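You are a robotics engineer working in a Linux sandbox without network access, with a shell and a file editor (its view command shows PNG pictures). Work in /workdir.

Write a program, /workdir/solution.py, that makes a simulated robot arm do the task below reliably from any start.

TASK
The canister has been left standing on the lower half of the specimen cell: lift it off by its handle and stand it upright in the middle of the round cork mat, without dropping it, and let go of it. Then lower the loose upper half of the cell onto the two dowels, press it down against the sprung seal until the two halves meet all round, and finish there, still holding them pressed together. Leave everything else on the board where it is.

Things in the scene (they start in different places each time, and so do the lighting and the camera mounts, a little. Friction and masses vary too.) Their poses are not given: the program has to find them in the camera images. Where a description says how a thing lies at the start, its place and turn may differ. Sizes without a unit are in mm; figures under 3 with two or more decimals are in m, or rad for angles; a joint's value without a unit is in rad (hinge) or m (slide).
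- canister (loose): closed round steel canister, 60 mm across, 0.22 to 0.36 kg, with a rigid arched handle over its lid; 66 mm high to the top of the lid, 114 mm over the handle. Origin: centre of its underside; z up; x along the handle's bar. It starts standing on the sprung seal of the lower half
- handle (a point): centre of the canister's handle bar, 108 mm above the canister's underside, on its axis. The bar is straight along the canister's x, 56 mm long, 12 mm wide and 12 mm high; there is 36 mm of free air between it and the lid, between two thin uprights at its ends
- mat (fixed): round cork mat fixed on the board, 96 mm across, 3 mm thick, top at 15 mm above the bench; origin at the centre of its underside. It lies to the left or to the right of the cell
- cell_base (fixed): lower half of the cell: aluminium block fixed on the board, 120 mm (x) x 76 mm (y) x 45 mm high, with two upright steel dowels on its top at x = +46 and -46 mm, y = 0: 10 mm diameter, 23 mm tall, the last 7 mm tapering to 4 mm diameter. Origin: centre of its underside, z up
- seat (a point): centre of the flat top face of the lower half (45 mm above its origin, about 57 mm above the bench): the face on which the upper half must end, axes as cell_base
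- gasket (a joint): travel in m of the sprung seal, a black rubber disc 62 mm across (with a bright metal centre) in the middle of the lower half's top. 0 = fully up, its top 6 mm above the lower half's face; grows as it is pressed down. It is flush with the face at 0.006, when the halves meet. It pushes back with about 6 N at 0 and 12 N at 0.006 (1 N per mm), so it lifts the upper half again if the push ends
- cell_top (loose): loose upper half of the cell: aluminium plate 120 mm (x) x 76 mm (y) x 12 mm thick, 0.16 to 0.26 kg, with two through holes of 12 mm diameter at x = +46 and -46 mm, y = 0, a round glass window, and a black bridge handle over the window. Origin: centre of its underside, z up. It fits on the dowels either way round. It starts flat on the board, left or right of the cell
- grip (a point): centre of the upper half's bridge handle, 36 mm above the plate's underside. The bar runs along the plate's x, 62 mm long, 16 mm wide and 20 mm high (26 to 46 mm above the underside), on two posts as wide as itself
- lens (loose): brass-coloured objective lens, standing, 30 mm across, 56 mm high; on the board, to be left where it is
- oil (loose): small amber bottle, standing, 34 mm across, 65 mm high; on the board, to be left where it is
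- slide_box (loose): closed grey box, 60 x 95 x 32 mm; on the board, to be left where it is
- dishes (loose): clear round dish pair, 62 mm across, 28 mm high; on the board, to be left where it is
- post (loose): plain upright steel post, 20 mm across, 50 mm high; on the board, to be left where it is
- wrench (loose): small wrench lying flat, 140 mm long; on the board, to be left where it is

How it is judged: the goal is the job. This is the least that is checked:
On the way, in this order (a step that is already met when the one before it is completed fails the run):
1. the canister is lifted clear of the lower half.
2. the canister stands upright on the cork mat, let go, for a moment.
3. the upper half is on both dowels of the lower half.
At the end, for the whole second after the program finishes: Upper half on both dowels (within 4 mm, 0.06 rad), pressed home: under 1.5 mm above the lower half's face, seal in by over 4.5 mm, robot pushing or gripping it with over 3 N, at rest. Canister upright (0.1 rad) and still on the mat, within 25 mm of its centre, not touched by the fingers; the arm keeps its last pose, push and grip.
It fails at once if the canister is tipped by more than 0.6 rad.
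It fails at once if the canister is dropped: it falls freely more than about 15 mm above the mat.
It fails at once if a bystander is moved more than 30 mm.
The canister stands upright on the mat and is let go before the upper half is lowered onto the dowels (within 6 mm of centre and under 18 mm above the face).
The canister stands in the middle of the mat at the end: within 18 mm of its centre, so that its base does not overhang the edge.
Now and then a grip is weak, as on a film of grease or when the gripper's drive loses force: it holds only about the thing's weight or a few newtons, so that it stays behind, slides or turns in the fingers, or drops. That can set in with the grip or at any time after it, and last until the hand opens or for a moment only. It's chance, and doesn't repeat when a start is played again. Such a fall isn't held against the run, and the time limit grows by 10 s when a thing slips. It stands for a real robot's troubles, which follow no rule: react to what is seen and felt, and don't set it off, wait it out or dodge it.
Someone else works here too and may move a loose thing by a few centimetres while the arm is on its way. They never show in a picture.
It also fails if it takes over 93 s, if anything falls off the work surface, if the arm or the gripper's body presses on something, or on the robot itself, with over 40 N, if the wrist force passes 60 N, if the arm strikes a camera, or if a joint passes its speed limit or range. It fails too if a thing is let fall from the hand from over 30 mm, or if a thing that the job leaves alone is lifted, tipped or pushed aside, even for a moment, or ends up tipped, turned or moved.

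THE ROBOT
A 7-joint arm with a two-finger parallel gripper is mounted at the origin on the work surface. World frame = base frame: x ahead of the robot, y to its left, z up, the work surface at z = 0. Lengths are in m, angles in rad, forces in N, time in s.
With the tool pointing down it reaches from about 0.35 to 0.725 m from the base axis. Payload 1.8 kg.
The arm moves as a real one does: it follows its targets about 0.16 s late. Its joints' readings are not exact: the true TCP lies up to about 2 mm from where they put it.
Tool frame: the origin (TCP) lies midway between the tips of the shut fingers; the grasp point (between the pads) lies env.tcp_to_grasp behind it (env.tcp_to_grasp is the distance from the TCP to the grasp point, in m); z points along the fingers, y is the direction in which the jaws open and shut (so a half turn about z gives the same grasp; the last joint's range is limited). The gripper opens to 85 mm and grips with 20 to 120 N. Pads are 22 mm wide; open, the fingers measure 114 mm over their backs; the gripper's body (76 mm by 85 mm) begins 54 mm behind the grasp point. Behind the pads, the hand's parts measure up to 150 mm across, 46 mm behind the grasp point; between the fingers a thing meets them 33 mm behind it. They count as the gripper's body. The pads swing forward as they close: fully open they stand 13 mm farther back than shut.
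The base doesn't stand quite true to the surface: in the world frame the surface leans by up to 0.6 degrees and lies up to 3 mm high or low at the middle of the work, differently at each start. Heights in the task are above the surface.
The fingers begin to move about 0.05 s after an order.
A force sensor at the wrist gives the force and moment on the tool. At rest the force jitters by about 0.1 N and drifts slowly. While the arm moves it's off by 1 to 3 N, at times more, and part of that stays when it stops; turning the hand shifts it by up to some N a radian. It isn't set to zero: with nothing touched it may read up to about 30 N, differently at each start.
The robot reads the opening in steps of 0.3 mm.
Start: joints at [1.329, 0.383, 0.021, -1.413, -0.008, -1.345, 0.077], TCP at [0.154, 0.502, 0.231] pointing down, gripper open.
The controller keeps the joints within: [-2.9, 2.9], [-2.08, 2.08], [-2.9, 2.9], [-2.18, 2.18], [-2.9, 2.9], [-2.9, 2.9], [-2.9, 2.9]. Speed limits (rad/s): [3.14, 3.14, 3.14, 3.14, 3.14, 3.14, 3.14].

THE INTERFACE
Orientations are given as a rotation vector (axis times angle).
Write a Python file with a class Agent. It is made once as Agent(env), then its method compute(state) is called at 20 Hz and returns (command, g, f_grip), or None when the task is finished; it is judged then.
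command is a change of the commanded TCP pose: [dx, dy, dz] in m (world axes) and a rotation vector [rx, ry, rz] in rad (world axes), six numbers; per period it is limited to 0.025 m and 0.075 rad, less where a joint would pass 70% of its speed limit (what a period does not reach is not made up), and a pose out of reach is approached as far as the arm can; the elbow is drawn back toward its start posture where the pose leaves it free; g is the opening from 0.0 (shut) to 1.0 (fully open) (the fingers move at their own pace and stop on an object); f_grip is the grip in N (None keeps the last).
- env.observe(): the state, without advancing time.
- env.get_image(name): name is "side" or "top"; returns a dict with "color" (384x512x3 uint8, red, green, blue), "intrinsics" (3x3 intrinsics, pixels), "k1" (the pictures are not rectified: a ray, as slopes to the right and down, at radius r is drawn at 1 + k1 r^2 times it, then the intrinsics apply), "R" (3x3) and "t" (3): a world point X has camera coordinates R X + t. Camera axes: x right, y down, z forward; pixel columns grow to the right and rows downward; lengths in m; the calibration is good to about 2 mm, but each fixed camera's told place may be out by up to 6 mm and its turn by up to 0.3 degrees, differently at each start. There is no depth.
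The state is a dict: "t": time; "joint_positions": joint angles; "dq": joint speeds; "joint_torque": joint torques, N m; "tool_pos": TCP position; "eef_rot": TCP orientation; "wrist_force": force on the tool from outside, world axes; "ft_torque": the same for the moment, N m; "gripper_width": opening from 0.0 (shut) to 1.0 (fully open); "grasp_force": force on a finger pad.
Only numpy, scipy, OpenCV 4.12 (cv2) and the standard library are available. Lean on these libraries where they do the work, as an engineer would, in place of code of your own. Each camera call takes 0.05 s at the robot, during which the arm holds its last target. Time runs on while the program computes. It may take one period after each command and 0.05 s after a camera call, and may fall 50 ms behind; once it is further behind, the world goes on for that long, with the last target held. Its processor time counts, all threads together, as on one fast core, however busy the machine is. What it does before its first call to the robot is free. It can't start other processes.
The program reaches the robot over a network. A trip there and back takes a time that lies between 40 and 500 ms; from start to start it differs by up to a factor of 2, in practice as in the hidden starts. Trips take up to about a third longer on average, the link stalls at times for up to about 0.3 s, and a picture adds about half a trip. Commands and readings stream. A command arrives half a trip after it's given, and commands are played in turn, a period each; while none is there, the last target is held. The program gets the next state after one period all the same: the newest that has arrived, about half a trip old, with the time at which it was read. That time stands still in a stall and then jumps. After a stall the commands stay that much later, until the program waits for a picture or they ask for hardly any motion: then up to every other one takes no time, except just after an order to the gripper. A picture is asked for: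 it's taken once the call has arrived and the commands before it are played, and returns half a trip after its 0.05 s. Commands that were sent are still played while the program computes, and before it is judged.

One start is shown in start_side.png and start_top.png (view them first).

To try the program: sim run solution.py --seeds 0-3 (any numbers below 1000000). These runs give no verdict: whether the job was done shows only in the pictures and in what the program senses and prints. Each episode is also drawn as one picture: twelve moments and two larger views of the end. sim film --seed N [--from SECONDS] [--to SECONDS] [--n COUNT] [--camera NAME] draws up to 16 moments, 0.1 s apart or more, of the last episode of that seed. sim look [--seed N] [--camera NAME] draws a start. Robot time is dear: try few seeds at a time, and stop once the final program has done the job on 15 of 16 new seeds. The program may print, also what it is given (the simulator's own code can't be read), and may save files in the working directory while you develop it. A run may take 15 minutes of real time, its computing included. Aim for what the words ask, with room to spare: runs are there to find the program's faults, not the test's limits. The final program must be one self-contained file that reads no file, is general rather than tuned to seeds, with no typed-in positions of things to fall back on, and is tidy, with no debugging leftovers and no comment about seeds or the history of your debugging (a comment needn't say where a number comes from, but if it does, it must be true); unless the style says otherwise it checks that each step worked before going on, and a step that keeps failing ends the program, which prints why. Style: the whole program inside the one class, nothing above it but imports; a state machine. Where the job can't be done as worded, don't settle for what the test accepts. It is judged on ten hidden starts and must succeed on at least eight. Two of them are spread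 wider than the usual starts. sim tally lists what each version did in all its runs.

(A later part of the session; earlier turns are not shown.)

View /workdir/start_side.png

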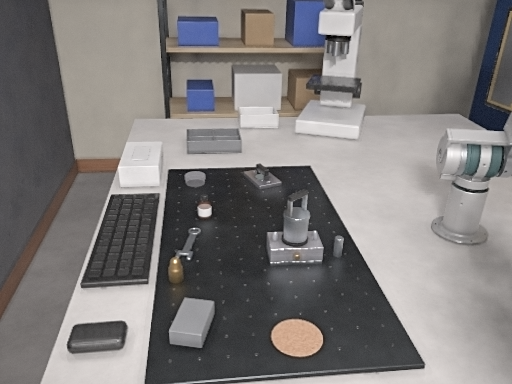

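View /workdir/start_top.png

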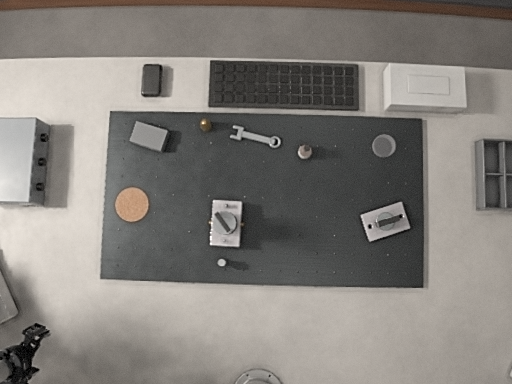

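```bash
cd /workdir; cat > solution.py <<'E'
import collections
import itertools

import cv2
import numpy as np
from scipy.ndimage import map_coordinates
from scipy.optimize import least_squares
from scipy.spatial.transform import Rotation


class Agent:
    """Stands the canister on the mat, then closes the specimen cell and holds it shut.

    A state machine: each state is a generator that yields one arm command per
    period and returns the next state. Poses are 4x4 matrices in m and rad. Things
    are found by fitting the edges of their models to the pictures, in the frame of
    the top camera; what has to be exact is measured relative to the lower half.
    """

    PERIOD = 0.05
    MAX_TRIES = 4

    # Heights above the bench.
    BOARD = 0.012
    MAT_TOP = 0.015
    FACE = 0.057
    SEAL_TOP = 0.063
    DOWEL_TOP = 0.080
    CARRY = 0.100           # underside of a carried thing
    CARRY_HIGH = 0.150      # the same, where it has to pass the canister
    TRAVEL = 0.215          # tips of the empty hand

    OPENING = 0.048         # m between the pads around a handle
    STROKE = 0.085
    GRIP = 60.0             # N
    TOUCH = 5.0             # N that count as contact
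    PRESS = 24.0            # N, twice the push of the seal when it is flush
    SENSOR = 0.19           # m from the wrist sensor to the finger tips

    class Failure(Exception):
        """The job cannot go on; the text says why."""

    # A convex upright prism in a frame of its own. Its shade tells whether it looks
    # brighter (1) or darker (-1) than what is round it from above, or neither (0).
    Part = collections.namedtuple("Part", "ring low high shade frame")
    # bar: height of the handle's centre; tips: height of the finger tips when gripped.
    Thing = collections.namedtuple("Thing", "name parts bar bar_top bar_width tips")

    def __init__(self, env):
        self.env = env
        box, disc = self.box, self.disc
        self.mat_parts = [disc(0.096, 0, 0.003, 1)]
        self.base_parts = [box(0.120, 0.076, 0, 0.045, 1), disc(0.062, 0.045, 0.051, -1),
                           disc(0.009, 0.045, 0.065, 0, 0.046), disc(0.009, 0.045, 0.065, 0, -0.046)]
        self.canister = self.Thing(
            "canister", [disc(0.060, 0, 0.066, 1), box(0.056, 0.012, 0.102, 0.114, -1)],
            bar=0.108, bar_top=0.114, bar_width=0.012, tips=0.083)
        self.plate = self.Thing(
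            "upper half", [box(0.120, 0.076, 0, 0.012, 1), box(0.062, 0.016, 0.026, 0.046, -1),
                           disc(0.012, 0.012, 0.012, -1, 0.046), disc(0.012, 0.012, 0.012, -1, -0.046)],
            bar=0.036, bar_top=0.046, bar_width=0.016, tips=0.021)
        self.hand_parts = [box(0.026, 0.050, -0.04, 0, 0), box(0.040, 0.140, -0.12, -0.04, 0),
                           disc(0.095, -0.36, -0.07, 0)]

        self.base = self.mat = None     # poses of the fixed things
        self.side_fix = np.eye(4)       # brings the side camera into the top camera's frame
        self.poses = {}                 # of the loose things, by name
        self.thing = None               # the one being handled
        self.in_hand = None             # its pose in the tool frame
        self.seat_goal = None           # tool pose that closes the cell
        self.mat_aim = np.zeros(2)      # correction learned from a placing that was off centre
        self.tries = collections.Counter()

        self.history = collections.deque(maxlen=60)
        self.target = None
        self.opening = self.OPENING
        self.running = self.look()

    def compute(self, state):
        if not self.history or state["t"] > self.history[-1]["t"]:
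            self.history.append(state)
        if self.target is None:
            self.target = self.tool()
        while True:
            try:
                return next(self.running), self.opening / self.STROKE, self.GRIP
            except StopIteration as end:
                if end.value is None:
                    return None
                self.running = end.value()
            except self.Failure as why:
                self.say(f"giving up: {why}")
                return None

    def say(self, text):
        print(f"{self.state['t']:5.1f} s  {text}")

    def setback(self, step, why):
        """Count a failed step; one that keeps failing ends the program."""
        self.tries[step] += 1
        if self.tries[step] >= self.MAX_TRIES:
            raise self.Failure(f"'{step}' failed {self.MAX_TRIES} times, last because {why}")
        self.say(f"{step}: {why}")

    # ------------------------------------------------------------------ states

    def look(self):
        """Find everything, with the arm out of the way, and choose what to pick up."""
        yield from self.wait(self.PERIOD)
        top, side = self.picture("top"), self.picture("side")
        missing = self.survey(top, side)
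        if missing:
            self.setback("look", f"the {missing} is not to be seen, or does not stand as it should")
            return self.look
        canister = self.poses[self.canister.name]
        off_centre = canister[:2, 3] - self.mat[:2, 3]
        distance = np.linalg.norm(off_centre)
        if distance < 0.011:
            self.say(f"the canister stands on the mat, {distance * 1e3:.1f} mm from its centre")
            self.thing = self.plate
            return self.approach
        if self.thing is not None and distance < 0.05:
            self.setback("place", f"the canister stands {distance * 1e3:.0f} mm off centre")
        self.thing = self.canister
        return self.approach

    def withdraw(self):
        """Let go, rise and take the arm out of both cameras' view of the board."""
        yield from self.open_hand()
        yield from self.move(self.at_height(self.target, self.TRAVEL))
        y = np.copysign(0.29, self.poses[self.plate.name][1, 3])
        yield from self.move(self.grasp_pose(self.pose([0.26, y, self.TRAVEL], self.yaw(self.target)), 0))
        yield from self.wait(0.3)
        return self.look

    def approach(self):
        """Go just above the handle, see that the thing is still there, and reach round it."""
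        thing = self.thing
        seen = self.poses[thing.name]
        grasp = self.grasp_pose(seen, thing.tips)
        hover = grasp @ self.pose([0, 0, thing.tips - thing.bar_top - 0.018])
        yield from self.move(self.at_height(hover, self.TRAVEL))
        yield from self.move(hover)
        yield from self.arrive(0.002)
        if not self.still_there(thing, seen):
            self.setback(f"approach the {thing.name}", "it has been moved")
            return self.withdraw
        past_top = grasp @ self.pose([0, 0, thing.tips - thing.bar_top + 0.006])
        blocked = yield from self.feel(past_top, 0.014)
        if not blocked:
            blocked = yield from self.feel(grasp, 0.020)
        if blocked:
            self.setback(f"approach the {thing.name}", "the fingers met something")
            return self.withdraw
        return self.grip

    def grip(self):
        """Close on the handle and give way sideways to where it really is."""
        thing = self.thing
        yield from self.wait(0.3)
        for self.opening in np.linspace(self.OPENING, 0, 14):
            yield from self.wait(self.PERIOD)
        yield from self.wait(1.2, until=self.firm)
        yield from self.wait(0.15)
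        if not self.holding():
            self.setback(f"grip the {thing.name}", "the handle is not between the fingers")
            return self.withdraw
        if not self.firm():
            self.setback(f"grip the {thing.name}", "the grip is weak")
            yield from self.open_hand()
            return self.grip
        self.in_hand = self.upside_down(self.pose([0, 0, -thing.tips]), before=True)
        goal = self.target.copy()
        goal[:2, 3] = self.tool()[:2, 3]
        yield from self.move(goal)
        if thing is self.plate and self.on_dowels(self.poses[thing.name]):
            self.seat_goal = self.pose([0, 0, self.FACE - self.poses[thing.name][2, 3]]) @ goal
            return self.press
        return self.lift

    def lift(self):
        """Lift straight up and see that the thing has come along."""
        thing = self.thing
        start = self.poses[thing.name][2, 3]
        yield from self.move(self.pose([0, 0, 0.006]) @ self.target, speed=0.02)
        yield from self.move(self.carrying(max(self.CARRY, start + 0.03)), speed=0.15)
        yield from self.settle()
        fault = self.grip_fault() or self.slip(self.see_held())
        if fault:
            self.setback(f"lift the {thing.name}", fault)
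            return self.put_back
        return self.place if thing is self.canister else self.show

    def put_back(self):
        """Set a badly held thing down where it came from, to grip it afresh."""
        if self.holding():
            origin = self.poses[self.thing.name]
            goal = self.at_height(self.grasp_pose(origin, self.thing.tips), self.target[2, 3])
            if np.linalg.norm(goal[:2, 3] - self.target[:2, 3]) > 0.02:
                yield from self.move(goal)
                yield from self.settle()
            yield from self.set_down(origin[2, 3], self.see_held())
        return self.withdraw

    def place(self):
        """Carry the canister over the mat and stand it there."""
        goal = self.target.copy()
        goal[:2, 3] = self.mat[:2, 3]
        kept = yield from self.move(goal, speed=0.25, carrying=True)
        if kept:
            yield from self.settle()
        if not self.holding():
            self.setback("carry the canister", "it slipped out of the fingers")
            return self.withdraw
        seen = self.see_held()
        if seen is not None:
            goal[0, 3] += np.clip(self.mat[0, 3] - seen[0, 3], -0.015, 0.015)
            yield from self.move(goal)
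        yield from self.set_down(self.MAT_TOP, seen)
        return self.withdraw

    def show(self):
        """Measure the held upper half next to the lower half, with the wrist leaning out of view."""
        level = self.beside_base()
        rise = max(self.target[2, 3], self.carry_height(level) + self.plate.tips)
        eye = self.top_eye - level[:3, 3]
        lean = max(np.arctan2(eye[1], eye[2]) + 0.22, 0.0)
        leaning = self.at_height(level, rise + 0.045 * lean)
        leaning[:3, :3] = Rotation.from_rotvec([-lean, 0, 0]).as_matrix() @ level[:3, :3]
        if rise > self.target[2, 3] + 0.005:
            yield from self.move(self.at_height(self.target, rise))
        kept = yield from self.move(leaning, speed=0.25, carrying=True)
        if kept:
            yield from self.arrive(0.002)
        seen = self.see_held(self.picture("top")) if self.holding() else None
        fault = self.grip_fault() or self.slip(seen)
        if fault:
            self.setback("carry the upper half", fault)
            return self.put_back
        expected = self.tool() @ self.in_hand
        goal = self.at_height(self.base, self.FACE)
        if seen[:2, 0] @ goal[:2, 0] < 0:
            goal = goal @ self.pose(yaw=np.pi)
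        goal[:3, 3] -= seen[:3, 3] - expected[:3, 3]
        self.seat_goal = goal @ np.linalg.inv(self.in_hand)
        return self.lower

    def lower(self):
        """Bring the holes over the dowels; after a miss, aim a little to one side."""
        misses = self.tries["thread"]
        aside = 0.003 * (misses > 1) * (-1) ** misses
        above = self.pose([0, 0, self.DOWEL_TOP - self.FACE + 0.008]) @ self.seat_goal @ self.pose([0, aside, 0])
        kept = yield from self.move(self.at_height(above, self.target[2, 3]), speed=0.2, carrying=True)
        if not kept:
            self.setback("carry the upper half", "it slipped out of the fingers")
            return self.withdraw
        yield from self.move(above, speed=0.05)
        yield from self.arrive(0.001)
        return self.press

    def press(self):
        """Push down under force control, giving way sideways and in tilt until the faces lie flat."""
        yield from self.wait(0.2)
        zero = self.wrench(0.2)
        deadline = self.state["t"] + 16
        steady_since = None
        while True:
            now = self.state["t"]
            tool = self.tool()
            force, moment = np.split(self.wrench(0.1) - zero, 2)
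            moment = moment - np.cross(tool[:3, 2] * (self.SENSOR + self.plate.tips), force)
            gap = tool[2, 3] - self.seat_goal[2, 3]
            if not self.holding():
                self.setback("press", "the upper half slipped out of the fingers")
                return self.withdraw
            if gap > 0.014 and force[2] > 9:
                self.setback("thread", "the holes missed the dowels")
                yield from self.move(self.carrying(self.CARRY), speed=0.05)
                return self.show
            if gap < -0.02 or now > deadline:
                self.setback("press", "the halves did not come to rest on each other")
                return self.withdraw

            # Resting on one edge takes more moment than this; lying flat takes less.
            flat = np.linalg.norm(moment[:2]) < 0.2
            if not (flat and abs(force[2] - self.PRESS) < 3.5):
                steady_since = None
            elif steady_since is None:
                steady_since = now
            elif now - steady_since > 0.8 and self.at_rest():
                return self.confirm

            velocity = np.r_[0.0005 * self.beyond(force[:2], 0.7), 0.0003 * (force[2] - self.PRESS)]
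            turn = np.r_[0.015 * self.beyond(moment[:2], 0.08), 0] * (force[2] > 14)
            goal = self.pose(np.clip(velocity, -0.008, 0.008) * self.PERIOD) @ self.target
            goal[:3, :3] = Rotation.from_rotvec(turn * self.PERIOD).as_matrix() @ goal[:3, :3]
            yield self.step(goal)

    def confirm(self):
        """Keep pushing, and see in a picture that the cell is shut."""
        before = self.wrench(0.2)[2]
        shut = self.at_height(self.base, self.FACE)
        seen, support = self.fit(self.plate.parts, shut, [self.picture("side")], [0.003, 0.001, 0.01, 0, 0.03, 0],
                                 [{2: (-0.004, 0.026, 0.001)}], self.hand())
        yield from self.wait(0.2)
        gap = seen[2, 3] - self.FACE
        if gap > 0.005 or not self.holding():
            self.setback("press", f"the upper half is seen {gap * 1e3:.0f} mm above the face")
            return self.withdraw
        if self.wrench(0.1)[2] < before - 5:
            self.setback("press", "the push gave way")
            return self.withdraw
        self.say(f"done: the cell is shut and held (seen {gap * 1e3:+.1f} mm from the face)")
        return None

    # ---------------------------------------------------------------- handling

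    def open_hand(self):
        self.opening = self.OPENING
        yield from self.wait(1.5, until=lambda: self.width() > self.OPENING - 0.004)

    def set_down(self, floor, seen):
        """Lower the held thing until it is felt to stand: quickly as far as it is seen to be free."""
        drop = 0.025
        if seen is not None:
            expected = self.tool() @ self.in_hand
            drop = expected[2, 3] - seen[2, 3] + 0.06 * self.tilt(seen)
        clear = self.carrying(floor + max(drop, 0) + 0.010)
        if clear[2, 3] < self.target[2, 3]:
            yield from self.move(clear, speed=0.12, carrying=True)
            yield from self.wait(0.5)
        if self.holding() and not (yield from self.feel(self.carrying(floor - 0.028), 0.010)):
            self.setback(f"set down the {self.thing.name}", "no support was felt")

    def width(self):
        return self.state["gripper_width"] * self.STROKE

    def holding(self):
        return -0.005 < self.width() - self.thing.bar_width < 0.004

    def firm(self):
        return self.state["grasp_force"] > 0.5 * self.GRIP

    def grip_fault(self):
        if not self.holding():
            return "it slipped out of the fingers"
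        return None if self.firm() else "the grip is weak"

    def slip(self, seen):
        """Say how the held thing, seen at this pose, has shifted in the fingers, if it has."""
        if seen is None:
            return "it is not to be seen in the hand"
        expected = self.tool() @ self.in_hand
        slid = expected[2, 3] - seen[2, 3]
        turned = self.tilt(np.linalg.inv(expected) @ seen)
        if slid > 0.010 or turned > 0.10:
            return f"it slid {slid * 1e3:.0f} mm and turned {turned:.2f} rad in the fingers"
        return None

    def carrying(self, height):
        """The present tool pose, raised so that the held thing's underside is at this height."""
        return self.at_height(self.target, height + self.thing.tips)

    def grasp_pose(self, pose, tips):
        """Tool pose across a handle, the way round that keeps the last joint near its middle."""
        tool = self.upside_down(pose @ self.pose([0, 0, tips]))
        return tool if tool[:2, 0] @ tool[:2, 3] >= 0 else tool @ self.pose(yaw=np.pi)

    def beside_base(self):
        """Tool pose next to the lower half and turned like it, on the side away from the mat."""
        across = self.base[:3, 1] * -np.sign(self.base[:2, 1] @ (self.mat - self.base)[:2, 3])
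        pose = self.pose(0.13 * across) @ self.base
        pose[:2, 3] *= np.clip(1, *np.array([0.42, 0.68]) / np.linalg.norm(pose[:2, 3]))
        return self.grasp_pose(pose, 0)

    def carry_height(self, goal):
        way = np.linspace(self.target[:2, 3], goal[:2, 3], 20)
        nearest = np.linalg.norm(way - self.poses[self.canister.name][:2, 3], axis=1).min()
        return self.CARRY if nearest > 0.135 else self.CARRY_HIGH

    def on_dowels(self, plate):
        relative = np.linalg.inv(self.base) @ plate
        return (np.linalg.norm(relative[:2, 3]) < 0.005 and abs(relative[1, 0]) < 0.06
                and plate[2, 3] < self.DOWEL_TOP - 0.008)

    # ------------------------------------------------------------------ motion

    @property
    def state(self):
        return self.history[-1]

    def recent(self, span):
        return [s for s in self.history if s["t"] >= self.state["t"] - span]

    def tool(self):
        pose = self.pose(self.state["tool_pos"])
        pose[:3, :3] = Rotation.from_rotvec(self.state["eef_rot"]).as_matrix()
        return pose

    def wrench(self, span):
        return np.mean([np.r_[s["wrist_force"], s["ft_torque"]] for s in self.recent(span)], axis=0)

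    def at_rest(self):
        places = [s["tool_pos"] for s in self.recent(0.3)]
        return len(places) > 2 and np.ptp(places, axis=0).max() < 0.0005

    def step(self, goal):
        """The command that takes the target to this pose."""
        turn = Rotation.from_matrix(goal[:3, :3] @ self.target[:3, :3].T).as_rotvec()
        command = np.r_[goal[:3, 3] - self.target[:3, 3], turn]
        self.target = goal.copy()
        return command

    def wait(self, seconds, until=lambda: False):
        for _ in range(round(seconds / self.PERIOD)):
            yield np.zeros(6)
            if until():
                return

    def move(self, goal, speed=0.4, carrying=False):
        """Move smoothly, on an arc round the robot's base; False if the load was lost on the way."""
        start = self.target
        ends = [np.array([np.hypot(*p[:2, 3]), np.arctan2(p[1, 3], p[0, 3]), p[2, 3]]) for p in (start, goal)]
        swing = ends[1][1] - ends[0][1]
        # The hand's turn is taken relative to that swing, as the last joint sees it.
        turn = Rotation.from_matrix(start[:3, :3].T @ self.pose(yaw=-swing)[:3, :3] @ goal[:3, :3]).as_rotvec()
        length = np.linalg.norm((ends[1] - ends[0]) * [1, max(ends[0][0], ends[1][0]), 1])
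        seconds = max(np.pi / 2 * max(length / speed, (np.linalg.norm(turn) + abs(swing)) / 1.3),
                      np.sqrt(5 * length))
        count = int(seconds / self.PERIOD) + 1
        for share in (1 - np.cos(np.pi * np.arange(1, count + 1) / count)) / 2:
            radius, angle, z = ends[0] + share * (ends[1] - ends[0])
            pose = self.pose([radius * np.cos(angle), radius * np.sin(angle), z], share * swing)
            pose[:3, :3] = pose[:3, :3] @ start[:3, :3] @ Rotation.from_rotvec(share * turn).as_matrix()
            yield self.step(pose)
            if carrying and not self.holding():
                return False
        return True

    def settle(self):
        yield from self.wait(0.5)
        yield from self.wait(1.5, until=lambda: self.at_rest() and self.lag() < 0.012)

    def lag(self):
        return np.linalg.norm(self.state["tool_pos"] - self.target[:3, 3])

    def arrive(self, tolerance):
        """Come to rest, and make up for what the controller's own target differs from ours."""
        goal = self.target
        for _ in range(3):
            yield from self.settle()
            tool = self.tool()
            turn = Rotation.from_matrix(goal[:3, :3].T @ tool[:3, :3]).magnitude()
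            if self.lag() < tolerance and turn < 5 * tolerance:
                return
            self.target = tool
            yield from self.move(goal)

    def feel(self, goal, speed):
        """Creep down to a pose. On contact, take the push off again and return True."""
        start, zero = self.target, self.wrench(0.15)[2]
        count = int(np.linalg.norm((goal - start)[:3, 3]) / speed / self.PERIOD) + 1
        for index in range(1, count + 8):
            yield self.step(self.pose((goal - start)[:3, 3] * min(index / count, 1)) @ start)
            if self.wrench(0.06)[2] - zero > self.TOUCH:
                yield self.step(self.at_height(self.target, self.state["tool_pos"][2] - 0.0005))
                yield from self.wait(0.4)
                return True
        return False

    # -------------------------------------------------------------- perception

    def survey(self, top, side):
        """Locate the things on the board; returns the name of one that was not found."""
        first = self.base is None
        yaws = np.radians(np.arange(-90, 90, 7.5))
        plate = self.search(top, "grey", self.BOARD, 0.012, self.plate_pattern, yaws)
        if first:
            base = self.search(top, "grey", self.BOARD, 0.045, self.base_pattern, yaws, avoid=plate)
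            mat = self.search(top, "warmth", self.BOARD, 0.003, self.mat_pattern, [0.0])
            mat, support = self.fit_flat(self.mat_parts, mat, [top])
            if support < 0.5:
                return "mat"
            hidden = self.placed(self.canister.parts, self.at_height(base, self.SEAL_TOP))
            base, support = self.fit_flat(self.base_parts[:1], base, [top], hidden)
            if support < 0.5:
                return "lower half"
            self.base, self.mat = base, mat
            side = self.align_side(side, self.fit_flat(self.plate.parts, plate, [top])[0])
        plate = self.find_plate(plate, top, side)
        if plate is None:
            return self.plate.name
        canister = self.find_canister(plate, top, side, yaws, first)
        if canister is None:
            return self.canister.name
        self.poses = {self.plate.name: plate, self.canister.name: canister}
        if min(np.linalg.norm((pose - self.base)[:2, 3]) for pose in (plate, canister)) > 0.08:
            base, support = self.fit(self.base_parts, self.base, [top], [0.003, 0.003, 0, 0, 0, 0.03])
            if support > 0.6:
                self.base = base
        return None

    def align_side(self, side, plate):
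        """Correct the side camera's pose so that it agrees with the top camera."""
        scene = (self.placed(self.base_parts, self.base) + self.placed(self.mat_parts, self.mat)
                 + self.placed(self.plate.parts, plate)
                 + self.placed(self.canister.parts[:1], self.at_height(self.base, self.SEAL_TOP)))
        centre = self.pose(self.base[:3, 3])
        reach = (-0.024, 0.024, 0.002)
        seen, _ = self.fit(self.placed(scene, np.linalg.inv(centre)), centre, [side], [0.008] * 3 + [0.007] * 3,
                           [{0: reach, 2: reach}])
        self.side_fix = seen @ np.linalg.inv(centre)
        return dict(side, frame=side["frame"] @ self.side_fix)

    def find_plate(self, guess, top, side):
        """The upper half lies on the board, unless it has fallen on or against the lower half."""
        pose, support = self.fit_flat(self.plate.parts, guess, [top])
        if support > 0.75 and np.linalg.norm((pose - self.base)[:2, 3]) > 0.074:
            return pose
        near = (-0.012, 0.012, 0.003)
        scans = [{0: near, 1: near, 5: (-0.15, 0.15, 0.05)},
                 {2: (-0.015, 0.015, 0.003), 3: (-0.4, 0.4, 0.08), 4: (-0.4, 0.4, 0.08)}] * 2
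        starts = [self.at_height(self.base, self.SEAL_TOP + 0.006)]
        for height in (0.020, 0.045, 0.075):
            starts.append(self.at_height(guess, height))
            starts[-1][:2, 3] += (self.top_eye - guess[:3, 3])[:2] * (height - guess[2, 3]) / self.top_eye[2]
        fits = [self.fit(self.plate.parts, start, [top, side], [0.01] * 3 + [0.1] * 3, scans) for start in starts]
        pose, support = max(fits, key=lambda fit: fit[1])
        return pose if support > 0.5 else None

    def find_canister(self, plate, top, side, yaws, first):
        """The canister stands on the seal, on the mat or, if it has fallen, on the board."""
        guesses = [self.search(top, "grey", self.SEAL_TOP, 0.112, self.bar_pattern, yaws, near=self.base)]
        if not first:
            guesses += [self.search(top, "grey", self.MAT_TOP, 0.112, self.bar_pattern, yaws, near=self.mat),
                        self.search(top, "grey", self.BOARD, 0.112, self.bar_pattern, yaws, avoid=plate)]
        fits = [self.fit_flat(self.canister.parts, guess, [top, side], reach=0.024) for guess in guesses]
        pose, support = max(fits, key=lambda fit: fit[1])
        return pose if support > 0.5 else None

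    def still_there(self, thing, pose):
        """Whether the side camera finds the thing where it was, or better somewhere near."""
        side = self.picture("side")
        others = self.hand() + self.others(thing)
        here, support = self.fit_flat(thing.parts, pose, [side], others, reach=0.002)
        wide = (-0.051, 0.051, 0.003)
        best, best_support = self.fit(thing.parts, pose, [side], [0.004, 0.004, 0, 0, 0, 0.05],
                                      [{0: wide, 1: wide, 5: (-0.24, 0.24, 0.12)}], others)
        return np.linalg.norm((best - pose)[:2, 3]) < 0.010 or best_support < support + 0.05

    def see_held(self, top=None):
        """Pose of the held thing, which may have slid or turned between the pads; None if not seen."""
        side = self.picture("side")
        thing = self.thing
        pose = self.tool() @ self.in_hand
        hidden = self.hand() + self.others(thing)
        near = (-0.014, 0.014, 0.002)
        sliding = {2: (-0.028, 0.008, 0.002), 4: (-0.4, 0.4, 0.05)}
        if top is None:
            views, scans, sigma = [side], [{0: near, **sliding}], [0.005, 0.001, 0.005, 0, 0.05, 0]
        else:
            pose, _ = self.fit(thing.parts, pose, [top], [0.005, 0.005, 0, 0, 0, 0], [{0: near, 1: near}], hidden)
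            views, scans, sigma = [top, side], [sliding], [0.005, 0.005, 0.005, 0, 0.05, 0.005]
        pose, support = self.fit(thing.parts, pose, views, sigma, scans, hidden, pivot=thing.bar)
        return pose if support > 0.4 else None

    def hand(self):
        return self.placed(self.hand_parts, self.tool())

    def others(self, thing):
        """Parts of the cell and the canister that may hide this thing."""
        parts = self.placed(self.base_parts, self.base)
        if thing is self.plate:
            parts += self.placed(self.canister.parts, self.poses[self.canister.name])
        return parts

    def picture(self, name):
        view = dict(self.env.get_image(name), from_above=name == "top")
        frame = self.pose(view["t"])
        frame[:3, :3] = view["R"]
        colour = view["color"].astype(np.float32)
        view.update(frame=frame if view["from_above"] else frame @ self.side_fix,
                    grey=colour.mean(axis=2), warmth=colour[..., 0] - colour[..., 2])
        smooth = cv2.GaussianBlur(view["grey"], (0, 0), 0.6)
        view["gradient"] = [cv2.Scharr(smooth, -1, dx, 1 - dx, scale=1 / 32) for dx in (1, 0)]
        if view["from_above"]:
            self.top_eye = np.linalg.inv(frame)[:3, 3]
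        return view

    def project(self, view, points):
        local = self.apply(view["frame"], points)
        slopes = local[..., :2] / local[..., 2:]
        slopes = slopes * (1 + view["k1"] * (slopes ** 2).sum(axis=-1, keepdims=True))
        return slopes @ view["intrinsics"][:2, :2].T + view["intrinsics"][:2, 2]

    # Patterns for the coarse search: pairs of a brighter and a darker region, in a thing's x and y.

    @staticmethod
    def base_pattern(x, y):
        outside = np.maximum(abs(x) - 0.060, abs(y) - 0.038)
        inner, outer = abs(outside + 0.0055) < 0.0035, abs(outside - 0.0055) < 0.0035
        return [(inner & end, outer & end) for end in (x > 0.03, x < -0.03)]

    @classmethod
    def plate_pattern(cls, x, y):
        hole = np.hypot(abs(x) - 0.046, y)
        return cls.base_pattern(x, y) + [((abs(hole - 0.0105) < 0.0025) & (abs(x) > 0.04), hole < 0.004)]

    @staticmethod
    def mat_pattern(x, y):
        radius = np.hypot(x, y)
        return [(abs(radius - 0.041) < 0.006, abs(radius - 0.055) < 0.006)]

    @staticmethod
    def bar_pattern(x, y):
        bar = (abs(x) < 0.024) & (abs(y) < 0.005)
        return [((abs(x) < 0.016) & (abs(y - flank) < 0.003), bar) for flank in (0.010, -0.010)]

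    def search(self, view, channel, floor, height, pattern, yaws, near=None, avoid=None):
        """Rough pose of a thing on this floor, by a pattern at this height in the rectified picture."""
        cell = 0.003
        low, high = np.array([0.28, -0.52]), np.array([0.86, 0.52])
        if near is not None:
            low, high = near[:2, 3] - 0.06, near[:2, 3] + 0.06
        grid = np.moveaxis(np.mgrid[low[0]:high[0]:cell, low[1]:high[1]:cell], 0, -1)
        pixels = self.project(view, np.insert(grid, 2, floor + height, axis=-1)).astype(np.float32)
        flat = cv2.remap(view[channel], pixels, None, cv2.INTER_LINEAR, borderMode=cv2.BORDER_REPLICATE)
        allowed = np.ones(flat.shape, bool)
        if near is not None:
            allowed &= np.linalg.norm(grid - near[:2, 3], axis=-1) < 0.016
        if avoid is not None:
            allowed &= np.linalg.norm(grid - avoid[:2, 3], axis=-1) > 0.06
        x, y = np.mgrid[-28:29, -28:29] * cell
        scores = []
        for yaw in yaws:
            pairs = pattern(x * np.cos(yaw) + y * np.sin(yaw), y * np.cos(yaw) - x * np.sin(yaw))
            contrasts = [cv2.filter2D(flat, -1, bright / bright.sum() - dark / dark.sum()) for bright, dark in pairs]
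            scores.append(np.where(allowed, np.min(contrasts, axis=0), -np.inf))
        turn, row, column = np.unravel_index(np.argmax(scores), np.shape(scores))
        return self.pose([*grid[row, column], floor], yaws[turn])

    def fit_flat(self, parts, pose, views, hidden=(), reach=0.006):
        """Fit a thing that stands level at a known height."""
        near = (-reach, reach, 0.002)
        return self.fit(parts, pose, views, [0.004, 0.004, 0, 0, 0, 0.05],
                        [{0: near, 1: near, 5: (-0.08, 0.08, 0.04)}], hidden)

    def fit(self, parts, pose, views, sigma, scans=(), hidden=(), pivot=0.0):
        """Fit a model's edges to pictures; returns the pose and the share of edge that was found.

        The six freedoms are shifts along the world's axes and turns about the thing's own,
        through a point `pivot` above its origin. Each scan tries a grid, given as
        {freedom: (from, to, step)}; the rest is least squares, with `sigma` as the prior.
        """
        def visible():
            return [(view, *self.edges(self.placed(parts, pose), view, hidden)) for view in views]

        def shifts(changes):
            """World-frame transforms for an array of six-vectors."""
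            about = pose @ self.pose([0, 0, pivot])
            moves = np.tile(np.eye(4), (len(changes), 1, 1))
            moves[:, :3, :3] = Rotation.from_rotvec(changes[:, 3:]).as_matrix()
            moves = about @ moves @ np.linalg.inv(about)
            moves[:, :3, 3] += changes[:, :3]
            return moves

        for scan in scans:
            axes = [np.arange(a, b + c / 2, c) for a, b, c in (scan.get(i, (0, 0, 1)) for i in range(6))]
            moves = shifts(np.array(list(itertools.product(*axes))))
            score = np.zeros(len(moves))
            for view, ends, shades in visible():
                moved = np.einsum("cij,sej->csei", moves[:, :3, :3], ends) + moves[:, None, None, :3, 3]
                pixels = self.project(view, moved)
                length = np.linalg.norm(np.diff(self.project(view, ends), axis=1)[:, 0], axis=1)
                score += np.tanh(self.contrast(view, pixels, shades, order=0) / 10) @ length
            pose = moves[score.argmax()] @ pose

        sigma, total = np.array(sigma), np.zeros(6)
        for reach in (2.0, 1.5, 1.0):
            offsets = np.arange(-reach, reach + 0.01, 0.1)
            nudges = shifts(np.diag(sigma) * 0.01)
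            rows = []
            for view, ends, shades in visible():
                pixels = self.project(view, ends)
                normal, length = self.normals(pixels)
                profile = self.contrast(view, pixels + offsets[:, None, None, None] * normal[:, None], shades)
                peak, strength = profile.argmax(axis=0), profile.max(axis=0)
                found = np.tanh(np.maximum(strength - 1.5, 0) / 5) * (peak > 0) * (peak < len(offsets) - 1)
                slopes = [((self.project(view, self.apply(nudge, ends)) - pixels).mean(axis=1) * normal).sum(axis=1)
                          for nudge in nudges]
                trust = np.sqrt(found * length) * (1.0 if view["from_above"] else 0.5)
                rows.append(np.c_[np.transpose(slopes) / 0.01, offsets[peak], trust, found, length])
            rows = np.vstack(rows)
            slopes, (offset, trust, found, length) = rows[:, :6], rows[:, 6:].T
            if not found.any():
                return pose, 0.0
            change = least_squares(lambda d: np.r_[(slopes @ d - offset) * trust, 0.5 * (total + d)],
                                   np.zeros(6), loss="cauchy", f_scale=0.8).x
            total += change
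            pose = shifts((change * sigma)[None])[0] @ pose
        return pose, float(found @ length / length.sum())

    @staticmethod
    def normals(pixels):
        along = pixels[..., 1, :] - pixels[..., 0, :]
        length = np.linalg.norm(along, axis=-1) + 1e-9
        return along[..., ::-1] * [-1, 1] / length[..., None], length

    def contrast(self, view, pixels, shades, order=1):
        """Mean brightness slope across each piece of edge, signed where the shade is known."""
        normal, _ = self.normals(pixels)
        shares = np.array([0.15, 0.5, 0.85])[:, None]
        points = pixels[..., :1, :] * (1 - shares) + pixels[..., 1:, :] * shares
        where = [points[..., 1], points[..., 0]]
        slope = sum(map_coordinates(image, where, order=order).mean(axis=-1) * normal[..., axis]
                    for axis, image in enumerate(view["gradient"]))
        return np.where(shades == 0, abs(slope), -shades * slope)

    def edges(self, parts, view, hidden):
        """The pieces of edge of these parts that the camera can see, and their shades."""
        eye = np.linalg.inv(view["frame"])[:3, 3]
        pieces, shades = [], []
        for part in parts:
            ring, outward = part.ring, self.outward(part.ring)
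            facing = ((self.apply(np.linalg.inv(part.frame), eye)[:2] - ring) * outward).sum(axis=1) > 0
            upper, lower = (np.insert(np.stack([ring, np.roll(ring, -1, axis=0)], axis=1), 2, z, axis=2)
                            for z in (part.high, part.low))
            if view["from_above"]:
                if not part.shade:
                    continue
                ends = upper if part.shade > 0 else np.where(facing[:, None, None], lower, upper)
            elif part.low == part.high:
                ends = upper
            else:
                corner = (outward * np.roll(outward, 1, axis=0)).sum(axis=1) < 0.5
                upright = (facing != np.roll(facing, 1)) | (corner & facing)
                count = int((part.high - part.low) / 0.02) + 2
                rungs = np.linspace(lower[upright, 0], upper[upright, 0], count)
                ends = np.vstack([upper, lower[facing], np.stack([rungs[:-1], rungs[1:]], axis=2).reshape(-1, 2, 3)])
            pieces.append(self.apply(part.frame, ends))
            shades.append(np.full(len(ends), part.shade * view["from_above"]))
        pieces, shades = np.vstack(pieces), np.concatenate(shades)
        seen = np.ones(len(pieces), bool)
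        for part in [*parts, *hidden]:
            seen &= ~self.hides(part, pieces, eye).any(axis=1)
        return pieces[seen], shades[seen]

    def hides(self, part, points, eye):
        """Which of the lines of sight from these points to the eye pass through the part."""
        inverse = np.linalg.inv(part.frame)
        points, eye = self.apply(inverse, points), self.apply(inverse, eye)
        outward = self.outward(part.ring)
        planes = np.vstack([np.insert(outward, 2, 0, axis=1), [0, 0, 1], [0, 0, -1]])
        limits = np.r_[(outward * part.ring).sum(axis=1), part.high, -part.low] - 0.0005
        rate = (eye - points) @ planes.T + 1e-12
        crossing = (limits - points @ planes.T) / rate
        return np.where(rate < 0, crossing, 0).max(axis=-1).clip(0) < np.where(rate > 0, crossing, 1).min(axis=-1)

    # ---------------------------------------------------------------- geometry

    @classmethod
    def box(cls, length, width, low, high, shade):
        corners = np.array([[1, 1], [-1, 1], [-1, -1], [1, -1], [1, 1]]) * [length / 2, width / 2]
        ring = [np.linspace(a, b, int(np.linalg.norm(b - a) / 0.015) + 1, endpoint=False)
                for a, b in zip(corners, corners[1:])]
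        return cls.Part(np.vstack(ring), low, high, shade, np.eye(4))

    @classmethod
    def disc(cls, diameter, low, high, shade, x=0.0):
        angles = np.linspace(0, 2 * np.pi, 20 if diameter > 0.02 else 8, endpoint=False)
        return cls.Part(np.c_[np.cos(angles), np.sin(angles)] * diameter / 2, low, high, shade, cls.pose([x, 0, 0]))

    @staticmethod
    def outward(ring):
        along = np.roll(ring, -1, axis=0) - ring
        return along[:, ::-1] * [1, -1] / np.linalg.norm(along, axis=1, keepdims=True)

    @staticmethod
    def placed(parts, pose):
        return [part._replace(frame=pose @ part.frame) for part in parts]

    @staticmethod
    def pose(position=(0, 0, 0), yaw=0.0):
        pose = np.eye(4)
        pose[:3, :3] = Rotation.from_euler("z", yaw).as_matrix()
        pose[:3, 3] = position
        return pose

    @staticmethod
    def upside_down(pose, before=False):
        flip = np.diag([1.0, -1.0, -1.0, 1.0])
        return flip @ pose if before else pose @ flip

    @staticmethod
    def at_height(pose, z):
        pose = pose.copy()
        pose[2, 3] = z
        return pose

    @staticmethod
    def apply(pose, points):
        return points @ pose[:3, :3].T + pose[:3, 3]

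    @staticmethod
    def yaw(pose):
        return np.arctan2(pose[1, 0], pose[0, 0])

    @staticmethod
    def tilt(pose):
        return np.arccos(min(pose[2, 2], 1.0))

    @staticmethod
    def beyond(values, dead_band):
        return values - np.clip(values, -dead_band, dead_band)
E
cat > off.py <<'E'
import pickle,glob,time,cv2,numpy as np,importlib
from scipy.spatial.transform import Rotation
from solution import Agent
np.set_printoptions(precision=1,suppress=True,linewidth=200)
class Env:
    def get_image(s,n): return s.d[n]
def fmt(T): return f"{T[:3,3]*1e3} {np.degrees(Rotation.from_matrix(T[:3,:3]).as_euler('xyz'))}"
class A(Agent):
    tiles=[]; verbose=True
    def fit(s,parts,pose,views,sigma,scans=(),hidden=(),pivot=0.0):
        t=time.process_time()
        T,sup=super().fit(parts,pose,views,sigma,scans,hidden,pivot)
        if s.verbose: print('   fit',len(s.tiles),len(parts),[('top' if v['from_above'] else 'side') for v in views],fmt(pose),'->',fmt(T),f'sup {sup:.2f} {time.process_time()-t:.2f}s')
        for v in views:
            e,_=s.edges(s.placed(parts,T),v,hidden)
            c=np.int32(s.project(v,T[:3,3]+[0,0,0.03])); im=cv2.getRectSubPix(v['color'],(81,81),tuple(map(float,c)))
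            im=cv2.resize(im,None,fx=4,fy=4,interpolation=cv2.INTER_CUBIC)[...,::-1].copy()
            for p in s.project(v,e).mean(1): cv2.circle(im,tuple(np.int32(((p-c+40.5)*4-.5)*16)),14,(0,0,255),-1,cv2.LINE_AA,4)
            cv2.putText(im,f'{len(s.tiles)} {sup:.2f}',(2,14),0,0.5,(0,255,255)); s.tiles.append(im)
        return T,sup
def sheet(fn='data/m.png',tiles=None):
    T=list(tiles or A.tiles); T+=[T[0]*0]*(-len(T)%6); cv2.imwrite(fn,np.vstack([np.hstack(T[i:i+6]) for i in range(0,len(T),6)]))
E
cat > t3.py <<'E'
from off import *
for i in (0,1):
    d=pickle.load(open(f'data/g{i}.pkl','rb')); e=Env(); e.d={c:d[c][0] for c in('top','side')}
    a=A(e); t=time.process_time(); print(a.survey(a.picture('top'),a.picture('side')),time.process_time()-t)
D={}
for f in sorted(glob.glob('data/e_*.pkl')):
    d=pickle.load(open(f,'rb'))[1]; D[d['n']]=d
a=A(e)
def use(n): e.d=D[n]; a.history.append(D[n]['st']); print(n,fmt(a.tool()))
def ih(t): a.thing=t; a.in_hand=a.upside_down(a.pose([0,0,-t.tips]),True)
use('start'); print(a.survey(a.picture('top'),a.picture('side')))
use('hover can'); print(a.still_there(a.canister,a.poses['canister'])); ih(a.canister)
for n in('can lifted','can over mat'): use(n); print(a.slip(a.see_held()))
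old=a.poses['upper half']
use('relook'); print(a.survey(a.picture('top'),a.picture('side')))
a.poses={'upper half':a.fit_flat(a.plate.parts,a.pose([.498,-.245,.012],0.017),[a.picture('top')])[0],'canister':a.at_height(a.mat,.015)}
use('hover plate'); print(a.still_there(a.plate,a.poses['upper half']),a.still_there(a.plate,old)); ih(a.plate)
use('plate lifted'); print(a.slip(a.see_held()))
use('plate over'); print(a.slip(a.see_held(a.picture('top'))))
sheet('data/m.png',A.tiles[:30]); sheet('data/m2.png',A.tiles[30:])
E
python3 t3.py
```

View /workdir/data/m.png

View /workdir/data/m2.png

```text
   fit 0 1 ['top'] [439. 296.  12.] [0. 0. 0.] -> [439.8 296.3  12. ] [ 0.   0.  -2.3] sup 1.00 0.01s
   fit 1 1 ['top'] [ 643. -124.   12.] [  0.    0.  -22.5] -> [ 644.4 -121.3   12. ] [  0.    0.  -25.1] sup 1.00 0.02s
   fit 2 4 ['top'] [ 496. -265.   12.] [ 0.  0. 45.] -> [ 495.5 -264.5   12. ] [ 0.   0.  41.3] sup 0.94 0.02s
   fit 3 10 ['side'] [ 644.4 -121.3   12. ] [0. 0. 0.] -> [ 639.1 -123.    10.1] [0.5 0.1 0.1] sup 0.66 0.15s
   fit 4 4 ['top'] [ 496. -265.   12.] [ 0.  0. 45.] -> [ 495.5 -264.5   12. ] [ 0.   0.  41.3] sup 0.94 0.02s
   fit 5 2 ['top', 'side'] [ 656.4 -121.3   63. ] [ 0.   0.  -7.5] -> [ 646.9 -121.7   63. ] [ 0.   0.  -0.8] sup 0.62 0.20s
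None 0.9036869829999999
   fit 7 1 ['top'] [ 568. -310.   12.] [0. 0. 0.] -> [ 568.1 -309.6   12. ] [0.  0.  2.3] sup 1.00 0.01s
   fit 8 1 ['top'] [454. 119.  12.] [ 0.   0.  22.5] -> [452.9 117.6  12. ] [ 0.   0.  22.8] sup 1.00 0.01s
   fit 9 4 ['top'] [601. 332.  12.] [0. 0. 0.] -> [600.9 331.5  12. ] [ 0.   0.  -3.6] sup 0.96 0.02s
   fit 10 10 ['side'] [452.9 117.6  12. ] [0. 0. 0.] -> [457.1 109.3  11. ] [-0.1  0.1 -0.1] sup 0.67 0.14s
   fit 11 4 ['top'] [601. 332.  12.] [0. 0. 0.] -> [600.9 331.5  12. ] [ 0.   0.  -3.6] sup 0.96 0.02s
   fit 12 2 ['top', 'side'] [449.9 114.6  63. ] [ 0.  0. 15.] -> [453.4 116.3  63. ] [ 0.   0.  16.7] sup 0.60 0.20s
None 0.859451221
start [149.3 502.7 226.4] [-179.3    0.4   72.9]
   fit 14 1 ['top'] [532. 236.  12.] [0. 0. 0.] -> [532.4 235.3  12. ] [0.  0.  4.6] sup 1.00 0.01s
   fit 15 1 ['top'] [511. -22.  12.] [0.  0.  7.5] -> [511.6 -21.8  12. ] [0.  0.  4.3] sup 1.00 0.01s
   fit 16 4 ['top'] [ 511. -265.   12.] [0. 0. 0.] -> [ 510.4 -266.9   12. ] [0.  0.  0.6] sup 0.92 0.02s
   fit 17 10 ['side'] [511.6 -21.8  12. ] [0. 0. 0.] -> [510.8 -15.8  14.3] [-0.3 -0.2  0. ] sup 0.69 0.13s
   fit 18 4 ['top'] [ 511. -265.   12.] [0. 0. 0.] -> [ 510.4 -266.9   12. ] [0.  0.  0.6] sup 0.92 0.02s
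   fit 19 2 ['top', 'side'] [505.6 -21.8  63. ] [  0.    0.  -22.5] -> [510.6 -23.3  63. ] [  0.   0. -23.] sup 0.57 0.20s
None
hover can [510.7 -24.5 234.9] [179.4  -0.4 -17.9]
   fit 21 2 ['side'] [510.6 -23.3  63. ] [  0.   0. -23.] -> [506.7 -26.1  63. ] [  0.    0.  -24.8] sup 0.60 0.02s
   fit 22 2 ['side'] [510.6 -23.3  63. ] [  0.   0. -23.] -> [506.7 -25.1  63. ] [  0.   0. -10.] sup 0.73 0.29s
True
can lifted [511.4 -24.5 195.4] [179.4  -0.5 -17.9]
   fit 23 2 ['side'] [511.8 -25.6 112.4] [ -0.6  -0.5 -17.9] -> [509.1 -25.8 104.8] [ -0.6  -0.5 -17.9] sup 0.75 0.14s
None
can over mat [536.6 235.6 194.9] [179.4  -0.5  72. ]
   fit 24 2 ['side'] [537.6 236.  111.9] [-0.6 -0.5 72. ] -> [536.4 218.  104.5] [-0.6  9.5 71.9] sup 0.69 0.15s
it slid 7 mm and turned 0.17 rad in the fingers
relook [536.8 235.3 204.9] [179.4  -0.4  72. ]
   fit 25 4 ['top'] [ 499. -244.   12.] [0. 0. 0.] -> [ 497.9 -245.1   12. ] [0.  0.  0.6] sup 0.98 0.02s
   fit 26 2 ['top', 'side'] [520.6 -18.8  63. ] [  0.   0. -90.] -> [514.   -8.9  63. ] [  0.   0. -89.] sup 0.41 0.20s
   fit 28 2 ['top', 'side'] [535.4 226.3  15. ] [ 0.  0. 75.] -> [535.  227.2  15. ] [ 0.   0.  71.5] sup 0.63 0.20s
   fit 30 2 ['top', 'side'] [355. 320.  12.] [  0.    0.  -52.5] -> [358.1 318.4  12. ] [  0.   0. -58.] sup 0.17 0.19s
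   fit 32 4 ['top'] [511.6 -21.8  12. ] [0.  0.  4.3] -> [511.5 -22.1  12. ] [0.  0.  4.3] sup 1.00 0.01s
None
   fit 33 4 ['top'] [ 498. -245.   12.] [0. 0. 1.] -> [ 497.9 -245.1   12. ] [0.  0.  0.6] sup 0.98 0.02s
hover plate [ 501.7 -245.5   94.7] [179.4  -0.4   1.1]
   fit 34 4 ['side'] [ 497.9 -245.1   12. ] [0.  0.  0.6] -> [ 497.7 -244.    12. ] [ 0.   0.  -0.3] sup 0.72 0.02s
   fit 35 4 ['side'] [ 497.9 -245.1   12. ] [0.  0.  0.6] -> [ 497.7 -244.3   12. ] [ 0.  0. -0.] sup 0.73 0.44s
   fit 36 4 ['side'] [ 510.4 -266.9   12. ] [0.  0.  0.6] -> [ 508.2 -257.8   12. ] [ 0.   0.  13.6] sup 0.26 0.07s
   fit 37 4 ['side'] [ 510.4 -266.9   12. ] [0.  0.  0.6] -> [ 497.7 -244.2   12. ] [ 0.   0.  -0.1] sup 0.73 0.63s
True False
plate lifted [ 502.  -245.6  135.1] [179.4  -0.5   1.1]
   fit 38 4 ['side'] [ 502.2 -245.9  114.1] [-0.6 -0.5  1.1] -> [ 499.5 -245.9  111.3] [-0.6 -0.8  1.1] sup 0.75 0.49s
None
plate over [515.6 -21.6 134.8] [179.4  -0.4   4.1]
   fit 39 4 ['top'] [515.8 -21.8 113.8] [-0.6 -0.4  4.1] -> [509.3 -26.5 113.8] [-0.6 -0.4  4.1] sup 0.73 0.02s
   fit 40 4 ['top', 'side'] [509.3 -26.5 113.8] [-0.6 -0.4  4.1] -> [512.1 -26.3 109.4] [-0.6 -0.8  3.9] sup 0.71 0.04s
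None
```

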